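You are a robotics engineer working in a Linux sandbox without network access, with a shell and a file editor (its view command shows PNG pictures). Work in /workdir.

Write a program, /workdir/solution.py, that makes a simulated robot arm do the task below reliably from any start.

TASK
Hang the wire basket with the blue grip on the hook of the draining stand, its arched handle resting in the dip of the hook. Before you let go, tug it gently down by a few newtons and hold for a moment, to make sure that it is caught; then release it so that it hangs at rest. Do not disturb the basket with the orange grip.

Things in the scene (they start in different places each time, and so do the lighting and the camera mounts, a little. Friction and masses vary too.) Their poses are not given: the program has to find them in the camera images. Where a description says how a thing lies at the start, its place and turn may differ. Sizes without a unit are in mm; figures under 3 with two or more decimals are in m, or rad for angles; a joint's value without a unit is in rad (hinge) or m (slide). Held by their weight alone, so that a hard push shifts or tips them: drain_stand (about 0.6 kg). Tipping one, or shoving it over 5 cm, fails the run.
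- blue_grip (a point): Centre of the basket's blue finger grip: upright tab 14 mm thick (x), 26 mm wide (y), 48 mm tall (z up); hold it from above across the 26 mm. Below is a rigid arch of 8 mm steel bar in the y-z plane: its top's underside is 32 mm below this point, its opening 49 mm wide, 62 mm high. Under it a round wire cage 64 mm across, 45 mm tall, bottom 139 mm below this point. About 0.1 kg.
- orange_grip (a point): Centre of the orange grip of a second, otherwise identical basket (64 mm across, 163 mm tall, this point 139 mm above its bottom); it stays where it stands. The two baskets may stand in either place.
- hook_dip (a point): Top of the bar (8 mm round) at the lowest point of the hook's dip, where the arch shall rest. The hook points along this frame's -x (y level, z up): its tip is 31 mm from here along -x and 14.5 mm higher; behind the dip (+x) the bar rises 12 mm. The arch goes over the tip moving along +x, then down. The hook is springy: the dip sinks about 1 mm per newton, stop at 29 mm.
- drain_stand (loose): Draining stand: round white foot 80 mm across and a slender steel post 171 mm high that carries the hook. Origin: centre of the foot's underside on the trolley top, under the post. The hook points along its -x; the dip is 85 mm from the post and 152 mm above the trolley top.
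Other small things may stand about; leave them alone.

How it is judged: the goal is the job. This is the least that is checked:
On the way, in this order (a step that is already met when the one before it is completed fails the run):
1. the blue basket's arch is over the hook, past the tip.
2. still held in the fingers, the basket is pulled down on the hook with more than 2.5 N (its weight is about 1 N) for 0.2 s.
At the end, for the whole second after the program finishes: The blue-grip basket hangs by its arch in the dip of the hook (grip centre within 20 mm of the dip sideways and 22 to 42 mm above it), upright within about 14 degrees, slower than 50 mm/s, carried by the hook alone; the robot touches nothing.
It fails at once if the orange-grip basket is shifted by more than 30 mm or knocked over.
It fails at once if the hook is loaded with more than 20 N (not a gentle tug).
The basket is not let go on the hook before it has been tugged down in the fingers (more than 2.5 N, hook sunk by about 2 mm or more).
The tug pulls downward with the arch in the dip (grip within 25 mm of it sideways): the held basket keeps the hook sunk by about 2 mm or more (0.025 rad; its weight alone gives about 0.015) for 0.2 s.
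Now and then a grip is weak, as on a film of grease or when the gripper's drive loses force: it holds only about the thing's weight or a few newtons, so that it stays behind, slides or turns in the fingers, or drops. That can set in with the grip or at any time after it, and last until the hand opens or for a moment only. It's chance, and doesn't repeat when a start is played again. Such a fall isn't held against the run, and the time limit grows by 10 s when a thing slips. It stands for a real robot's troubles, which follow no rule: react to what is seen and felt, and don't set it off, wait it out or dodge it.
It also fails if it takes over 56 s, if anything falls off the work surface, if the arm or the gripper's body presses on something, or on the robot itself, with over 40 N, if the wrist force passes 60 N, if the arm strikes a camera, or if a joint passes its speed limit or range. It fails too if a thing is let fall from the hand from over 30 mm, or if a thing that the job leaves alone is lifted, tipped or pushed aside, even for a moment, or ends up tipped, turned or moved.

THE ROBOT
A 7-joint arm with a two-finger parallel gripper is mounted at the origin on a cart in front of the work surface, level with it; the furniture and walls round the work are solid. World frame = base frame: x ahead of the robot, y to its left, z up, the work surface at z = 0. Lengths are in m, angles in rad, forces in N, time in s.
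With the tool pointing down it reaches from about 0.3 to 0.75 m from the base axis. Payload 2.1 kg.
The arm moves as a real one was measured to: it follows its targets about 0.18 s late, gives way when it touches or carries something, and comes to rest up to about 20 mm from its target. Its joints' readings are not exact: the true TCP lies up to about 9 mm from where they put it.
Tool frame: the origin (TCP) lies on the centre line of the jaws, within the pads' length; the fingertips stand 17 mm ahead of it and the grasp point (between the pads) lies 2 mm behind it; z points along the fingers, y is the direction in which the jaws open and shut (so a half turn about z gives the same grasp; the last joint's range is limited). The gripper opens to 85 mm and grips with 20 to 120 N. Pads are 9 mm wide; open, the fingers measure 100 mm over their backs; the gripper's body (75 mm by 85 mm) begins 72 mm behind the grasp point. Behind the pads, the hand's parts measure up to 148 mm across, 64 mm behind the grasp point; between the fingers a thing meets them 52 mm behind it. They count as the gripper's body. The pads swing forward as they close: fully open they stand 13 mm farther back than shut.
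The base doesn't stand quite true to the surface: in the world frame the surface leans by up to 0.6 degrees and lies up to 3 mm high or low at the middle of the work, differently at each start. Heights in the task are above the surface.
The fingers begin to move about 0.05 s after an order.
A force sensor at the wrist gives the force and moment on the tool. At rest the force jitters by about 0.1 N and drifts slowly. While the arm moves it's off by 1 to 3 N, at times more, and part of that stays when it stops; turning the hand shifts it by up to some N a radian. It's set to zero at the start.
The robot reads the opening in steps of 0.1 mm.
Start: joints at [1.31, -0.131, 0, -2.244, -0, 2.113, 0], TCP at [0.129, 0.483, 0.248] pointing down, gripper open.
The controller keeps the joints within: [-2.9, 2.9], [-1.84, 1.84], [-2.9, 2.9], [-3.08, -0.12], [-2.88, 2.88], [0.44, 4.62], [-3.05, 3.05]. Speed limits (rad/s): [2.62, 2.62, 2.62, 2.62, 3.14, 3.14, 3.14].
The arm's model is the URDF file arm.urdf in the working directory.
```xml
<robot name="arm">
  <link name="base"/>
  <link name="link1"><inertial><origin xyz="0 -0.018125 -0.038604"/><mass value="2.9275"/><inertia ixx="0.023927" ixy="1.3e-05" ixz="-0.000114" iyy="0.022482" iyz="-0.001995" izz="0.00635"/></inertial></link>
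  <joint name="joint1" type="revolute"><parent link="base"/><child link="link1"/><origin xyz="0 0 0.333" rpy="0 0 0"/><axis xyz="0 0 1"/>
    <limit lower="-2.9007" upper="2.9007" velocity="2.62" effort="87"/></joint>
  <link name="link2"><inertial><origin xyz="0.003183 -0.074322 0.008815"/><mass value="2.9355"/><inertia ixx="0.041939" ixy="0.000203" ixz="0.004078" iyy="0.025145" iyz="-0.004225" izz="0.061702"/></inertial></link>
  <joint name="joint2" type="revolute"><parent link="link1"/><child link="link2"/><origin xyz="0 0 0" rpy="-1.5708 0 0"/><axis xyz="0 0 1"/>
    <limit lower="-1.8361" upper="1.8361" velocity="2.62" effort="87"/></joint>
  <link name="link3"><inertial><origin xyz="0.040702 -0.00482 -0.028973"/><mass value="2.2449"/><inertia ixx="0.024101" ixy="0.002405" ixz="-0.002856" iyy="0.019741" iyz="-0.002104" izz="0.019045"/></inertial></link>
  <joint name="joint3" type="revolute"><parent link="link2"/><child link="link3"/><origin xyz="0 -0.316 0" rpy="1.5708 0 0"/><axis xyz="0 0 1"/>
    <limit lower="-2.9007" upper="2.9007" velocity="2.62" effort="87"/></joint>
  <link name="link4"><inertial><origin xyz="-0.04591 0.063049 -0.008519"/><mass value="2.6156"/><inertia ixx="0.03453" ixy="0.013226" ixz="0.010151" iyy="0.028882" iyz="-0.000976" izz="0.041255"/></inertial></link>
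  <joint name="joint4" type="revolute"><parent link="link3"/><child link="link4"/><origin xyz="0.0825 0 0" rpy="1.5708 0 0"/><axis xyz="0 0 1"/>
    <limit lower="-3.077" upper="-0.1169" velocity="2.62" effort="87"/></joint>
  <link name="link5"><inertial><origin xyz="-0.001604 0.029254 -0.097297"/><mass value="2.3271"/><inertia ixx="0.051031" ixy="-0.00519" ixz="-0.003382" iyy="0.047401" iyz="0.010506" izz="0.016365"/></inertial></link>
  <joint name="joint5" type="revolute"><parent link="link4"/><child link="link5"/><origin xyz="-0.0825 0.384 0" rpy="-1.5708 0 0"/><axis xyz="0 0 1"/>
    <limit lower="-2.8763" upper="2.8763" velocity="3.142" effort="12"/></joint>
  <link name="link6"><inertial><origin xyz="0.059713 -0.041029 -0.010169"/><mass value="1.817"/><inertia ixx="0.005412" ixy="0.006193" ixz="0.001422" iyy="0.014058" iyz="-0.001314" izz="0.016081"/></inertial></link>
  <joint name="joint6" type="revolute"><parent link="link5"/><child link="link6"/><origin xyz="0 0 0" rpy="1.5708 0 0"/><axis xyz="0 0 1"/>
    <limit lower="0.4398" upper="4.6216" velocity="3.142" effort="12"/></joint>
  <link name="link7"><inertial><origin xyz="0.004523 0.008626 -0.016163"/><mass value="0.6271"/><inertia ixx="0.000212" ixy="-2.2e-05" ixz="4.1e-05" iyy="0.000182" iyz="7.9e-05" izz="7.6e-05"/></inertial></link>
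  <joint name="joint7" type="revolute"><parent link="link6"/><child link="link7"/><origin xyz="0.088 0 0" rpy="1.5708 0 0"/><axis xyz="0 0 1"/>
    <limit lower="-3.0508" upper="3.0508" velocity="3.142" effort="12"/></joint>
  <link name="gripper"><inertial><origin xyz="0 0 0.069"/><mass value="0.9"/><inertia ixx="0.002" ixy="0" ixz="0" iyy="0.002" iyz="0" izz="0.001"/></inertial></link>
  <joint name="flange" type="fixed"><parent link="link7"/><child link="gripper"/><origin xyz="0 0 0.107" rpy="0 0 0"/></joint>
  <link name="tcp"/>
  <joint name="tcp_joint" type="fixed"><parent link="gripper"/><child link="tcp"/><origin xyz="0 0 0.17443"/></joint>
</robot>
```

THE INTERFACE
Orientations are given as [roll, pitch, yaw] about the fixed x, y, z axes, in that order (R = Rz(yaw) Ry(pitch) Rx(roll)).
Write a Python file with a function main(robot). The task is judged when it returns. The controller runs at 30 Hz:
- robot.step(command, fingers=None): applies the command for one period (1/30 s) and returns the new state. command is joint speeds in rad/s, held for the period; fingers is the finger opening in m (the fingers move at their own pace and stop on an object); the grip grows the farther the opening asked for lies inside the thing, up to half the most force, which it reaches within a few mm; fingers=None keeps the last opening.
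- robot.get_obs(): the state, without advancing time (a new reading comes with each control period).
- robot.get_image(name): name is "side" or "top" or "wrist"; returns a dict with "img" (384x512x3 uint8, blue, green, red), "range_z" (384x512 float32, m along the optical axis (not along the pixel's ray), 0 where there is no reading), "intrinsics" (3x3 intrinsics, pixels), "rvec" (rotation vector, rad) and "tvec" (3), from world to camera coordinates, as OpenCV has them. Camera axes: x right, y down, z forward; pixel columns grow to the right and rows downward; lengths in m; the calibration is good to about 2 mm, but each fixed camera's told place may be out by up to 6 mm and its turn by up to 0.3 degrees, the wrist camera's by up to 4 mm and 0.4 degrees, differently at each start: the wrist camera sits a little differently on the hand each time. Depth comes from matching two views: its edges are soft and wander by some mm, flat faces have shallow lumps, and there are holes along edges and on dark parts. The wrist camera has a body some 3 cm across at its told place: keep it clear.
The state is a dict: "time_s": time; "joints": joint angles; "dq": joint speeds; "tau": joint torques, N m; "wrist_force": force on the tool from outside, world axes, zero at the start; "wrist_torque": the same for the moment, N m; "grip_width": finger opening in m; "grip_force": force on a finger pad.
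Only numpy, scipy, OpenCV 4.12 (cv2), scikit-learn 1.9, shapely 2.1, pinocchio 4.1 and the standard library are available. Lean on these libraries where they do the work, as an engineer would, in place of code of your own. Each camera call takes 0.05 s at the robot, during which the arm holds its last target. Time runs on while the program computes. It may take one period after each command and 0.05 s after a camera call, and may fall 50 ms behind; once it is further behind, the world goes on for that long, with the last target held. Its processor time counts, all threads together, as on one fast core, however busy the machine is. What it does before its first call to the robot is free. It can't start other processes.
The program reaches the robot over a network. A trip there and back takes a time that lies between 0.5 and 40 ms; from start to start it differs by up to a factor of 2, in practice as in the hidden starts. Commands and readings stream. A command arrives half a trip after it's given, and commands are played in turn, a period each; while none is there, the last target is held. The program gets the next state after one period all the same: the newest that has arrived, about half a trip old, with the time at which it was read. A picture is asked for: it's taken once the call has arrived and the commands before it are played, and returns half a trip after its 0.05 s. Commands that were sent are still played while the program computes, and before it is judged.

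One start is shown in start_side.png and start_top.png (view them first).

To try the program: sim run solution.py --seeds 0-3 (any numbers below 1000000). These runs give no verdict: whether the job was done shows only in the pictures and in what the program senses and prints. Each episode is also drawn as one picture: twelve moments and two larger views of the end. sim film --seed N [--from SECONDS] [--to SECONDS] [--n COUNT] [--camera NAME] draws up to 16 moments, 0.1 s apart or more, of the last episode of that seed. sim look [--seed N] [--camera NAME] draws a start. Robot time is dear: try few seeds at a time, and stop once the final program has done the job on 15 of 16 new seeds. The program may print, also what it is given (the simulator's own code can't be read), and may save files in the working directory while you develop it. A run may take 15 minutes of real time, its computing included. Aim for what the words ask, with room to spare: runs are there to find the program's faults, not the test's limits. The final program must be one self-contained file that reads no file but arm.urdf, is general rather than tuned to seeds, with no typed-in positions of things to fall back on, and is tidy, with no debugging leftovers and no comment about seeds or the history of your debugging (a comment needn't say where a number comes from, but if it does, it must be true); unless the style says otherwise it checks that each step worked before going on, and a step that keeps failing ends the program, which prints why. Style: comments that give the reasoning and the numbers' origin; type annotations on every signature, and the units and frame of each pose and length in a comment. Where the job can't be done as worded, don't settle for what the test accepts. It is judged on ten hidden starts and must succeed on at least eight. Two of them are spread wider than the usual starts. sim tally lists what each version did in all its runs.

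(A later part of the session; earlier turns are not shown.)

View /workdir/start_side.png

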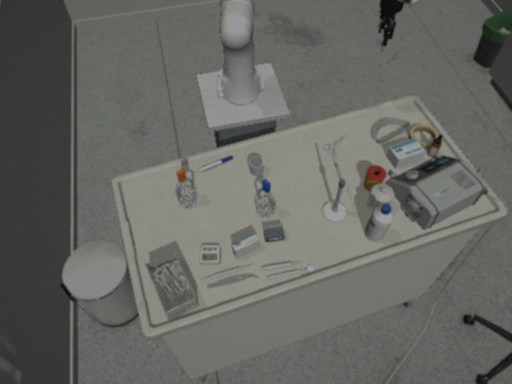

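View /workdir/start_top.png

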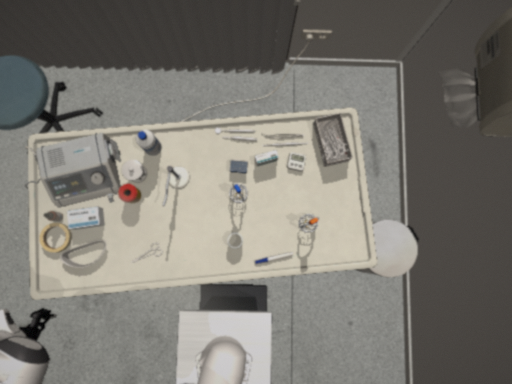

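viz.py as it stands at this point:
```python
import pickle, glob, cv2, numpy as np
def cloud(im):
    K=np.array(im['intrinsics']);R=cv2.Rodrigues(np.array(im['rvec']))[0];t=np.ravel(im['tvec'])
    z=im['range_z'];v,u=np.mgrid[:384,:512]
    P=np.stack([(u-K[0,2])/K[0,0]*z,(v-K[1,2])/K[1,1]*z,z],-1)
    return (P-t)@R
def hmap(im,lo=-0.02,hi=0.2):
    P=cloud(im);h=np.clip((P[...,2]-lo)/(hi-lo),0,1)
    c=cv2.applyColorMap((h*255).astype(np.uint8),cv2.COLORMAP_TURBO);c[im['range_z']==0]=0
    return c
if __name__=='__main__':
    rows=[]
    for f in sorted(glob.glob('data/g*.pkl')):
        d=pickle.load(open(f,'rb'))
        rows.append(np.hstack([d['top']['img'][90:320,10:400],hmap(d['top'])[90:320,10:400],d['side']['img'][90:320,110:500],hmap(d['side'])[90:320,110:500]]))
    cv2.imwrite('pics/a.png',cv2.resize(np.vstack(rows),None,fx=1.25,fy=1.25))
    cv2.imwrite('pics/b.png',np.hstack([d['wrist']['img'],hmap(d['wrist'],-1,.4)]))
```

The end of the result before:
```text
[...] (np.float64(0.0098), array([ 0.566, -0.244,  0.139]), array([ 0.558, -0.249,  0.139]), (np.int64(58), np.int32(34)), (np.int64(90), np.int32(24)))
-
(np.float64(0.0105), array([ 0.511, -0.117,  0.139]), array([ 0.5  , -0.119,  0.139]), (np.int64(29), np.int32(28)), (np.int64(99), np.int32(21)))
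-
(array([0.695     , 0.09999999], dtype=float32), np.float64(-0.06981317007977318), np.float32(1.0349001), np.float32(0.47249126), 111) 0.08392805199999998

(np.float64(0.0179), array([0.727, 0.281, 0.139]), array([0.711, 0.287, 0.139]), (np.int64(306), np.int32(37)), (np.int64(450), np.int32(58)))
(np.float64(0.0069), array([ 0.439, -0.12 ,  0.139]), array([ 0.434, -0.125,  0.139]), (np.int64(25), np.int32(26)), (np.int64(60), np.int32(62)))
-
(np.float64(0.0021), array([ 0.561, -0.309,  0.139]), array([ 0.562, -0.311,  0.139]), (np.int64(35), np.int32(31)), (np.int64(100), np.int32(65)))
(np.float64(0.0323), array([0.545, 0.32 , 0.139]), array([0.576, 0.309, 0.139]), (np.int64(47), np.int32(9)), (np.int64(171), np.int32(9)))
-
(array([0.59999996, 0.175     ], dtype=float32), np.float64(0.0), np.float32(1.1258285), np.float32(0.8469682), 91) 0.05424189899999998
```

```bash
cd /workdir; cat > armlib.py <<'E'
import pinocchio as pin, pickle, time
DT=1/30
M=pin.buildModelFromUrdf('arm.urdf');MD=M.createData();TCP=M.getFrameId('tcp')
def fk(q):
    pin.framesForwardKinematics(M,MD,q);return MD.oMf[TCP].copy()
def down(y): return np.array([[np.cos(y),np.sin(y),0],[np.sin(y),-np.cos(y),0],[0,0,-1.]])
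def ik(p,R,q):
    q=q.copy()
    for i in range(20):
        T=fk(q);e=np.r_[p-T.translation,pin.log3(R@T.rotation.T)]
        if np.abs(e).max()<1e-6:break
        J=pin.computeFrameJacobian(M,MD,q,TCP,pin.LOCAL_WORLD_ALIGNED)
        J[:,2]=0
        q+=J.T@np.linalg.solve(J@J.T+1e-6*np.eye(6),e)
    return q
class Arm:
    def __init__(s,r):
        s.r=r;s.o=r.get_obs();s.cmd=np.array([1.31,-.131,0,-2.244,0,2.113,0]);s.q=s.cmd.copy();s.bias=np.zeros(7);s.log=[];s.ims=[]
        T=fk(s.q);s.p=T.translation.copy();s.yaw=np.arctan2(T.rotation[1,0],T.rotation[0,0]);s.tag=''
    def tick(s,f=None):
        v=np.clip((s.q+s.bias-s.cmd)/DT,-2,2);s.cmd=s.cmd+v*DT;s.o=s.r.step(v,f)
        s.log.append(dict(s.o,cmd=s.cmd.copy(),des=s.q.copy(),tag=s.tag))
    def move(s,p,yaw,T):
        p0,y0=s.p,s.yaw;p=np.array(p,float);n=int(T/DT)
        for i in range(1,n+1):
            u=i/n;u=u**3*(10-15*u+6*u*u);s.p=p0+(p-p0)*u;s.yaw=y0+(yaw-y0)*u
            s.q=ik(s.p,down(s.yaw),s.q);s.tick()
    def wait(s,T,ki=0,f=None):
        for i in range(int(T/DT)):
            s.bias+=ki*DT*(s.q-s.o['joints']);s.tick(f)
    def snap(s,tag):
        im=s.r.get_image('wrist');s.ims.append(dict(im,obs=s.r.get_obs(),tag=tag))
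E
cat > ex1_main.py <<'E'
def main(robot):
    V=[View(robot.get_image(n)) for n in('top','side')]
    b=min(find_grip(V,BLUE),key=lambda o:o[3][0]);b=(b[1]+b[2])/2
    xy,yaw=find_stand(V)[:2];d=np.array([np.cos(yaw),np.sin(yaw),0]);dip=np.r_[xy,.152]-.085*d
    a=Arm(robot);Z=np.array([0,0,1.])
    a.tag='go';a.move([.33,.3,.3],.7,1.5);a.move(dip-.06*d+.1*Z,yaw,1.5);a.tag='w';a.wait(.6);a.tag='i';a.wait(1.,2.5);a.snap('h1')
    a.tag='m';a.move(dip+.0*d+.08*Z,yaw,1);a.wait(.4);a.wait(.6,2.5);a.snap('h2')
    a.move(dip-.08*d+.06*Z,yaw,1);a.wait(.4);a.wait(.6,2.5);a.snap('h3')
    a.tag='slow'
    a.move(dip-.08*d+.04*Z,yaw,1);a.wait(.8)
    for k in range(30): a.move(a.p-.0003*Z,yaw,DT*1.01)
    a.wait(.8)
    for k in range(30): a.move(a.p-.0001*Z,yaw,DT*1.01)
    a.wait(.8)
    for k in range(30): a.move(a.p+.0003*Z,yaw,DT*1.01)
    a.wait(.8)
    a.tag='m'
    a.move(dip-.08*d+.12*Z,yaw,1)
    a.move(b+.11*Z,0,2);a.wait(.4);a.wait(.6,2.5);a.snap('b1')
    a.move(b+.06*Z,0,1);a.wait(.4);a.wait(.6,2.5);a.snap('b2')
    a.move(b+.06*Z,.8,1.2);a.wait(.4);a.wait(.6,2.5);a.snap('b3')
    a.move(b+.12*Z,.8,1.)
    a.wait(1,f=0.026);a.snap('f')
    pickle.dump(dict(log=a.log,ims=a.ims,b=b,dip=dip,yaw=yaw),open('data/e%d.pkl'%time.time_ns(),'wb'))
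E
(sed '/^if __name__/,$d' coarse.py; cat armlib.py ex1_main.py) > ex1.py; sim run ex1.py --seeds 0-2
cat > v3.py <<'E'
from viz import *
for i,f in enumerate(sorted(glob.glob('data/e*.pkl'))):
    d=pickle.load(open(f,'rb'))
    r=[np.vstack([im['img'],hmap(im)]) for im in d['ims']];r.append(r[0]*0)
    cv2.imwrite('pics/e%d.png'%i,np.vstack([np.hstack(r[:4]),np.hstack(r[4:8])]))
E
python3 v3.py
```

View /workdir/pics/e0.png

```text
seed 0: ran (28.03 s)
  peaks (forces smoothed over 0.04 s; joint_speed as a share of its limit): {'wrist_N': 1.34, 'joint_speed': 0.38}
seed 1: ran (28.08 s, 0.06 s of it while the program computed)
  peaks (forces smoothed over 0.04 s; joint_speed as a share of its limit): {'wrist_N': 1.35, 'joint_speed': 0.38}
seed 2: ran (28.19 s, 0.06 s of it while the program computed)
  peaks (forces smoothed over 0.04 s; joint_speed as a share of its limit): {'wrist_N': 1.33, 'joint_speed': 0.38}
seed 0 drawn, picture: /workdir/pics/film_9_0.png
seed 1 drawn, picture: /workdir/pics/film_9_1.png
seed 2 drawn, picture: /workdir/pics/film_9_2.png
3 run
```

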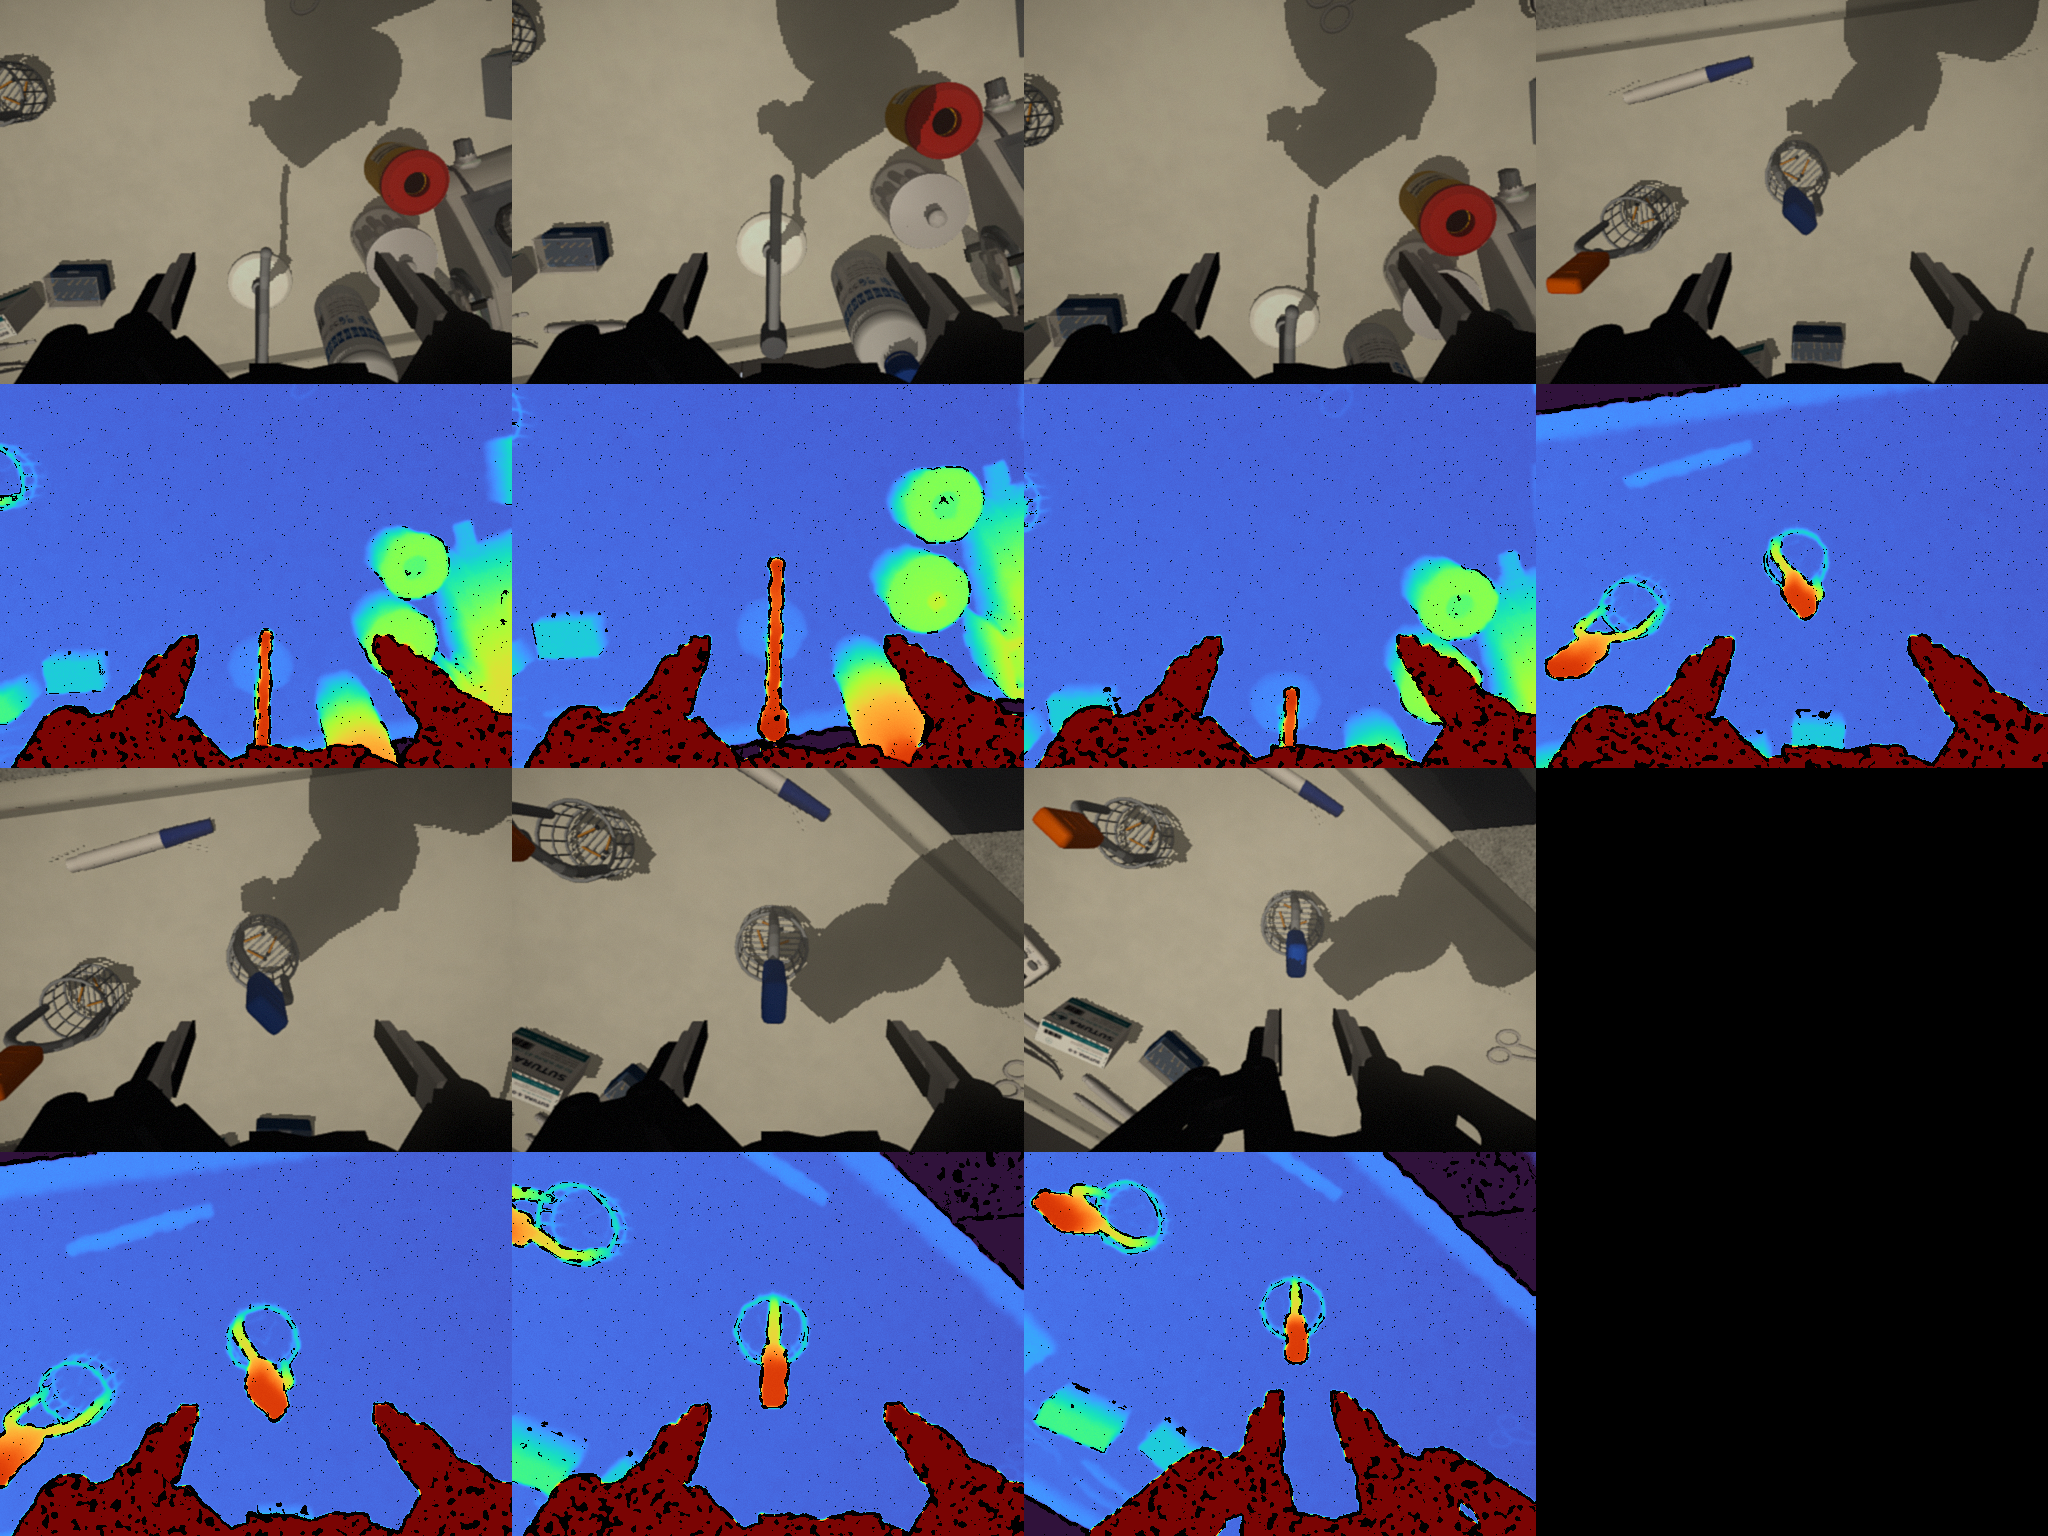

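```bash
cd /workdir; cat > plot.py <<'E'
import numpy as np, cv2
COL=[(0,0,220),(0,150,0),(220,0,0),(0,150,200),(200,0,200),(150,150,0),(0,0,0),(120,120,120)]
def plot(series,title='',W=1500,H=260,yl=None,dots=False,xl=None):
    im=np.full((H,W,3),255,np.uint8)
    x0,x1=xl or (min(np.min(x) for x,y in series),max(np.max(x) for x,y in series))
    y0,y1=yl or (min(np.min(y) for x,y in series),max(np.max(y) for x,y in series)+1e-9)
    f=lambda x,y:np.c_[50+(np.asarray(x)-x0)/(x1-x0)*(W-60),H-20-(np.asarray(y)-y0)/(y1-y0)*(H-35)].astype(np.int32)
    def ticks(a,b,n):
        s=10**np.floor(np.log10((b-a)/n));s*=[k for k in(1,2,5,10) if (b-a)/(s*k)<=n*1.5][0]
        return np.arange(np.ceil(a/s)*s,b,s)
    for x in ticks(x0,x1,20):
        p=f([x,x],[y0,y1]);cv2.line(im,p[0],p[1],(225,)*3);cv2.putText(im,'%g'%round(x,4),(int(p[0,0])-8,H-5),0,.4,(0,0,0))
    for y in ticks(y0,y1,8):
        p=f([x0,x1],[y,y]);cv2.line(im,p[0],p[1],(225,)*3);cv2.putText(im,'%g'%round(y,4),(2,int(p[0,1])+4),0,.4,(0,0,0))
    for i,(x,y) in enumerate(series):
        if dots:
            for p in f(x,y):cv2.circle(im,p,1,COL[i%8],-1)
        else: cv2.polylines(im,[f(x,y)],False,COL[i%8],1,cv2.LINE_AA)
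    cv2.putText(im,title,(60,12),0,.5,(0,0,0));return im
E
cat > v4.py <<'E'
from ex1 import *
from plot import *
import glob
F=sorted(glob.glob('data/e*.pkl'));out=[];o2=[]
for f in F:
    d=pickle.load(open(f,'rb'));L=d['log'];t=np.array([l['time_s'] for l in L])
    g=lambda k:np.array([fk(l[k]).translation for l in L])*1000
    p,de,c=g('joints'),g('des'),g('cmd');Fw=np.array([l['wrist_force'] for l in L])
    if len(out)<8:
        out+=[plot([(t[5:],(p[5:]-de[:-5])[:,i]) for i in range(3)],'p-des(5 late)',yl=(-15,15)),plot([(t,Fw[:,i]) for i in range(3)],'F'),
        plot([(t,p[:,2]),(t,de[:,2]),(t,c[:,2])],'z',yl=(175,230),xl=(8,18))]
        if len(out)==3: out+=[plot([(t[5:],np.array([l['joints'][i]-k['cmd'][i] for l,k in zip(L[5:],L)])*1000) for i in range(7)],'q-cmd',yl=(-25,25))]
    S=[];S2=[]
    for im in d['ims'][:3]:
        v=View(im);P=v.P[v.z>.18]-d['dip'];y=d['yaw'];P=P@np.array([[np.cos(y),-np.sin(y),0],[np.sin(y),np.cos(y),0],[0,0,1]])*1000
        P=P[(abs(P[:,1])<30)&(P[:,2]>-30)&(P[:,2]<35)];S.append((P[:,0],P[:,2]));S2.append((P[:,0],P[:,1]))
    o2.append(np.hstack([plot(S,dots=True,W=900,H=400,xl=(-50,110),yl=(-30,35)),plot(S2,dots=True,W=900,H=400,xl=(-50,110),yl=(-30,35))]))
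cv2.imwrite('pics/a.png',np.vstack(out[:7]));cv2.imwrite('pics/b.png',np.vstack(o2))
print(np.diff(t)[:30],[ (im['obs']['time_s'],im['obs']['grip_width']) for im in d['ims']])
E
python3 v4.py
```

View /workdir/pics/a.png

View /workdir/pics/b.png

```text
[0.0333 0.0333 0.0334 0.0333 0.0333 0.0334 0.0333 0.0333 0.0334 0.0333
 0.0333 0.0334 0.0333 0.0333 0.0334 0.0333 0.0333 0.0334 0.0333 0.0333
 0.0334 0.0333 0.0333 0.0334 0.0333 0.0333 0.0334 0.0333 0.0333 0.0334] [(4.85, 0.085407), (6.95, 0.085407), (9.0417, 0.085407), (20.3333, 0.085407), (22.425, 0.085407), (24.725, 0.085407), (26.8167, 0.026019)]
```

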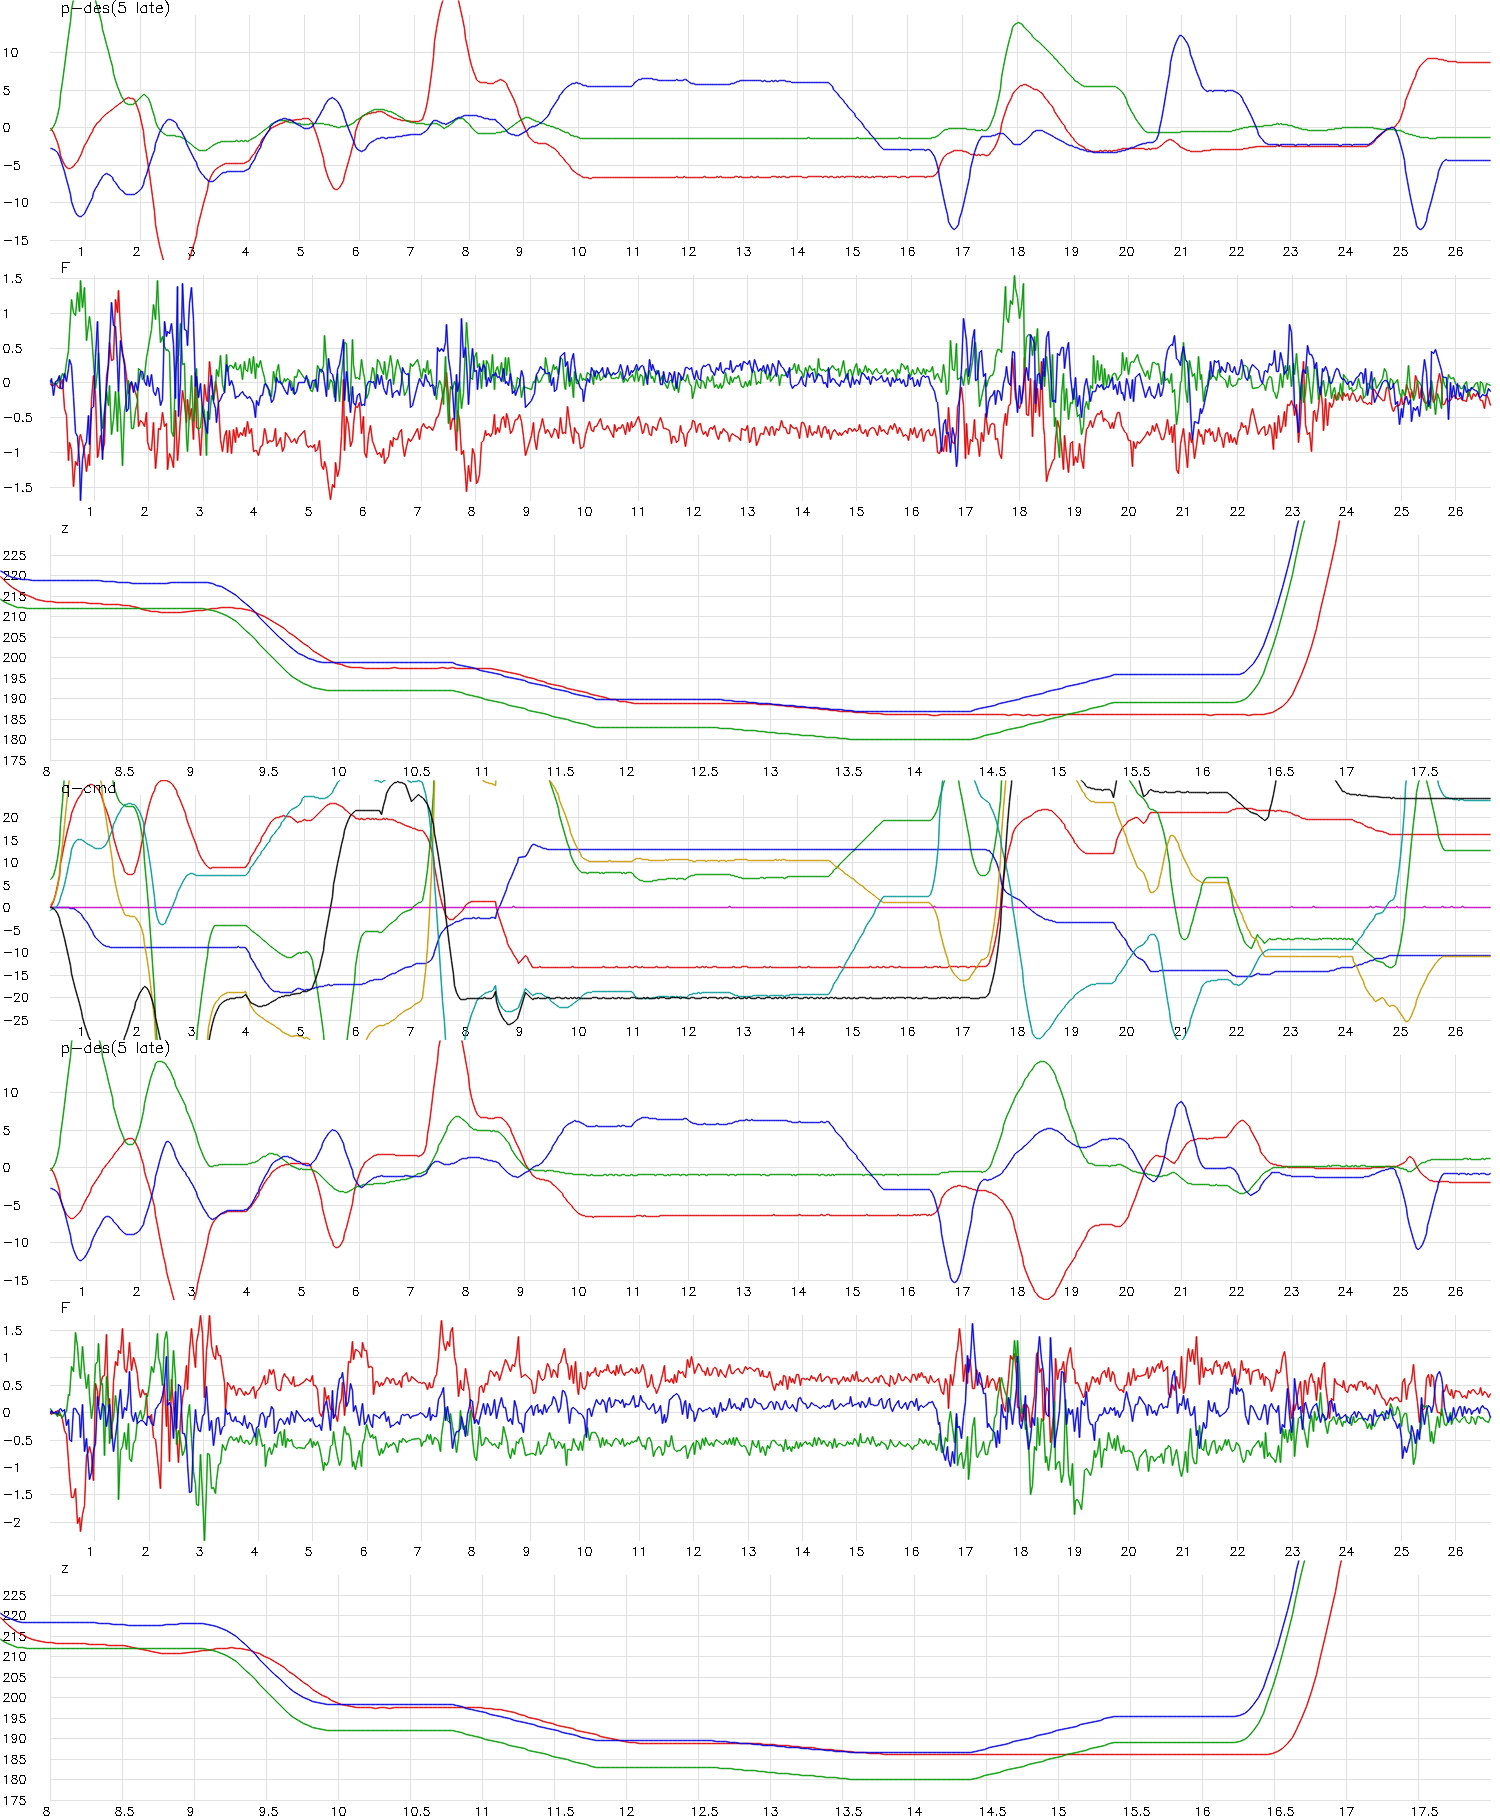

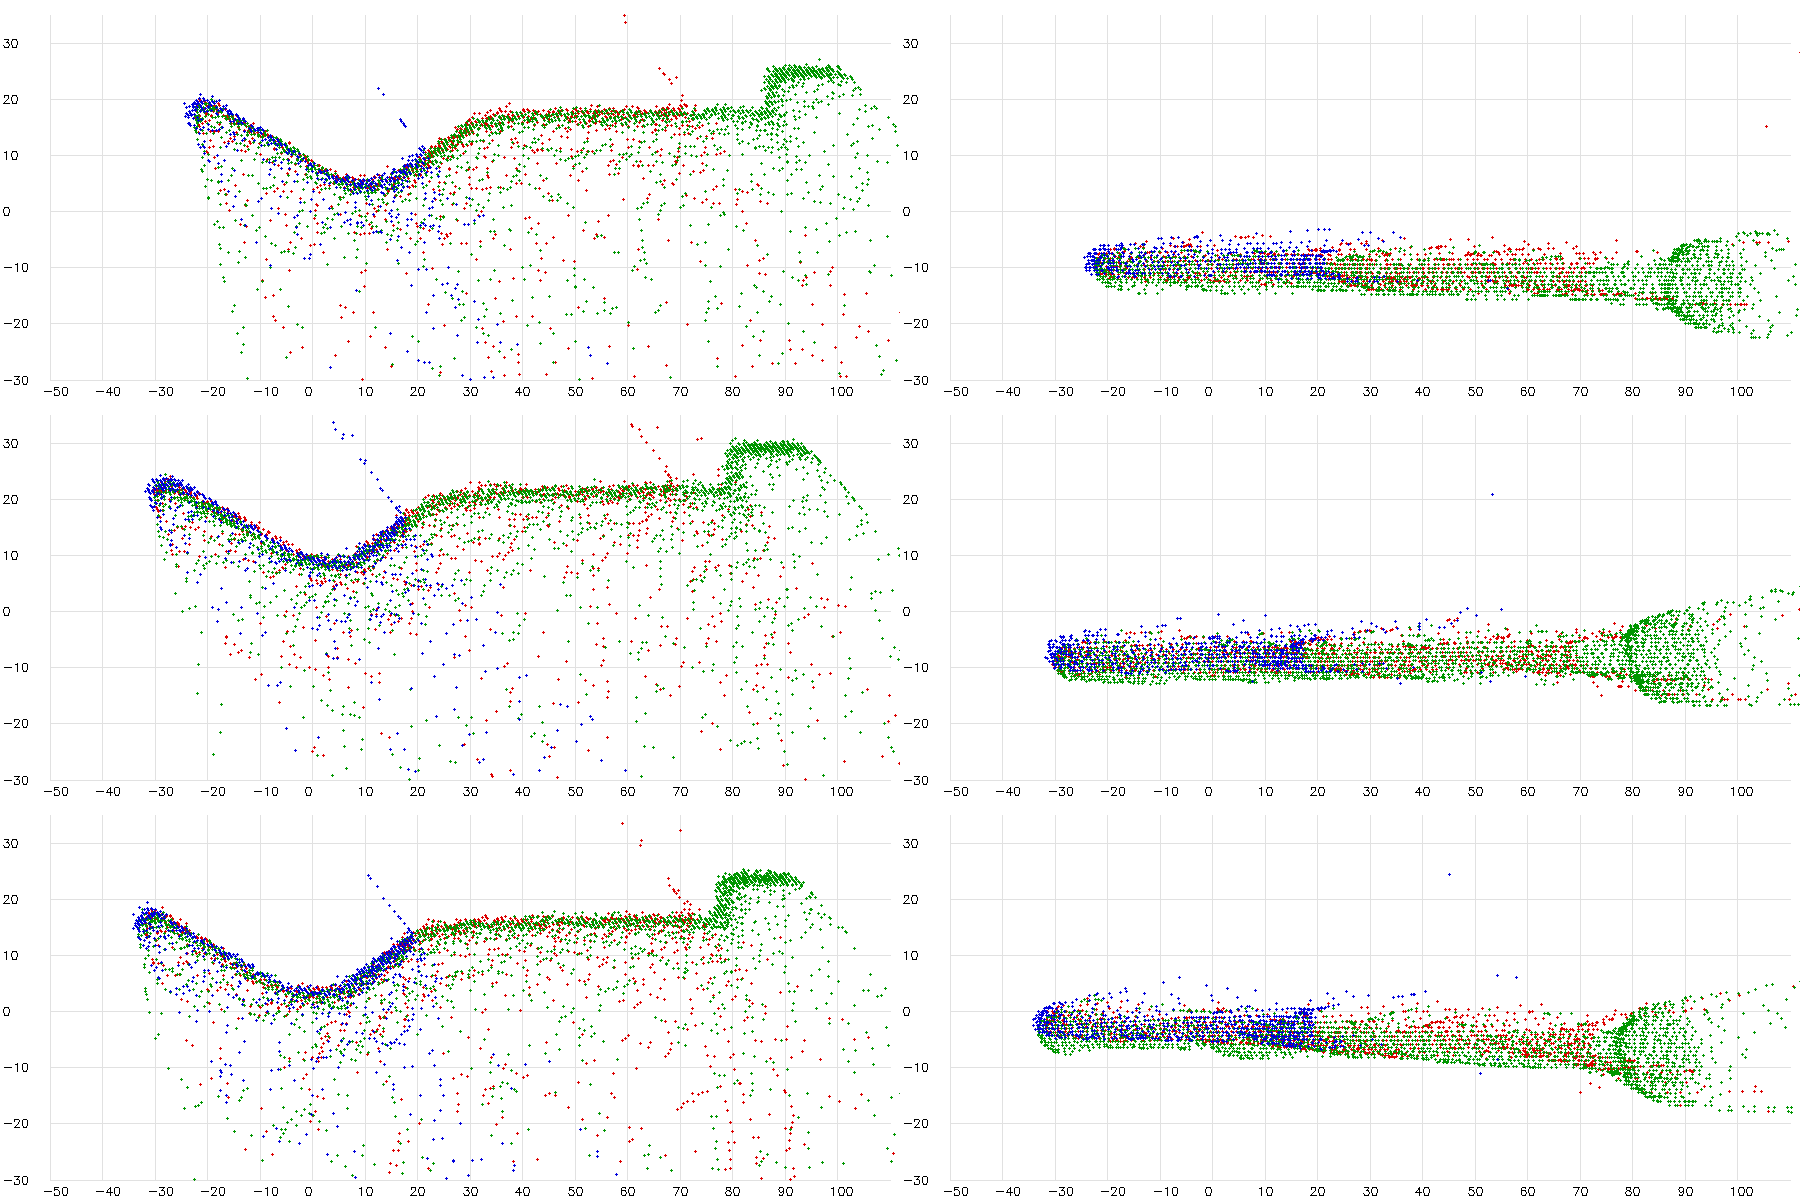

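```bash
cd /workdir; cat > v5.py <<'E'
from ex1 import *
from plot import *
import glob
np.set_printoptions(precision=4,suppress=True,linewidth=150)
F=sorted(glob.glob('data/e*.pkl'));out=[]
for j in range(7):
  S=[]
  for f in F:
    L=pickle.load(open(f,'rb'))['log'];q=np.array([l['joints'][j] for l in L]);c=np.array([l['cmd'][j] for l in L]);v=np.array([l['dq'][j] for l in L]);acc=np.gradient(v)*30
    G=np.array([pin.computeGeneralizedGravity(M,MD,l['joints'])[j] for l in L])
    best=None
    for d in range(5):
        e=np.roll(c,d)-q;k=(abs(v)>.008)&(np.arange(len(v))>6)
        if k.sum()<10: continue
        A=np.c_[v,np.sign(v),np.ones_like(v),acc][k];x=np.linalg.lstsq(A,e[k],rcond=None)[0];r=(A@x-e[k]).std()
        if best is None or r<best[0]:best=(round(r,5),d,x)
    print(j,best);S.append((v,(np.roll(c,1)-q-.15*v)*1000))
  out.append(plot(S,'j%d'%j,W=700,H=350,dots=True,xl=(-.4,.4),yl=(-40,40)))
out.append(out[0]*0)
cv2.imwrite('pics/a.png',np.hstack([np.vstack(out[:4]),np.vstack(out[4:])]))
E
python3 v5.py
```

View /workdir/pics/a.png

```text
0 (np.float64(0.00344), 0, array([ 0.1648,  0.0121, -0.007 ,  0.0183]))
0 (np.float64(0.00427), 1, array([ 0.156 ,  0.0077, -0.0077,  0.0155]))
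0 (np.float64(0.00328), 1, array([ 0.1586,  0.0135, -0.0045,  0.0164]))
1 (np.float64(0.00805), 4, array([ 0.1449,  0.012 , -0.0129,  0.0098]))
1 (np.float64(0.00919), 4, array([ 0.1482,  0.0124, -0.0108,  0.0106]))
1 (np.float64(0.00888), 4, array([ 0.1559,  0.0139, -0.0116,  0.0132]))
2 (np.float64(0.00568), 4, array([0.0214, 0.0085, 0.0062, 0.0108]))
2 (np.float64(0.0034), 4, array([0.3991, 0.0009, 0.0081, 0.0158]))
2 (np.float64(0.00583), 4, array([0.0278, 0.0082, 0.0055, 0.0118]))
3 (np.float64(0.0097), 4, array([ 0.1456,  0.0158, -0.0013,  0.0044]))
3 (np.float64(0.00948), 4, array([ 0.1539,  0.0175, -0.0003,  0.0043]))
3 (np.float64(0.0093), 4, array([ 0.1563,  0.0152, -0.0005,  0.0065]))
4 None
4 None
4 None
5 (np.float64(0.00831), 3, array([ 0.1006,  0.0196, -0.0029,  0.0061]))
5 (np.float64(0.00754), 2, array([ 0.1111,  0.0231, -0.0042,  0.0103]))
5 (np.float64(0.00782), 4, array([ 0.0929,  0.0171, -0.0031,  0.0043]))
6 (np.float64(0.00351), 2, array([ 0.1429,  0.0222, -0.001 ,  0.005 ]))
6 (np.float64(0.00476), 3, array([0.1194, 0.0202, 0.0005, 0.0025]))
6 (np.float64(0.00552), 2, array([ 0.1529,  0.0237, -0.0005,  0.0084]))
```

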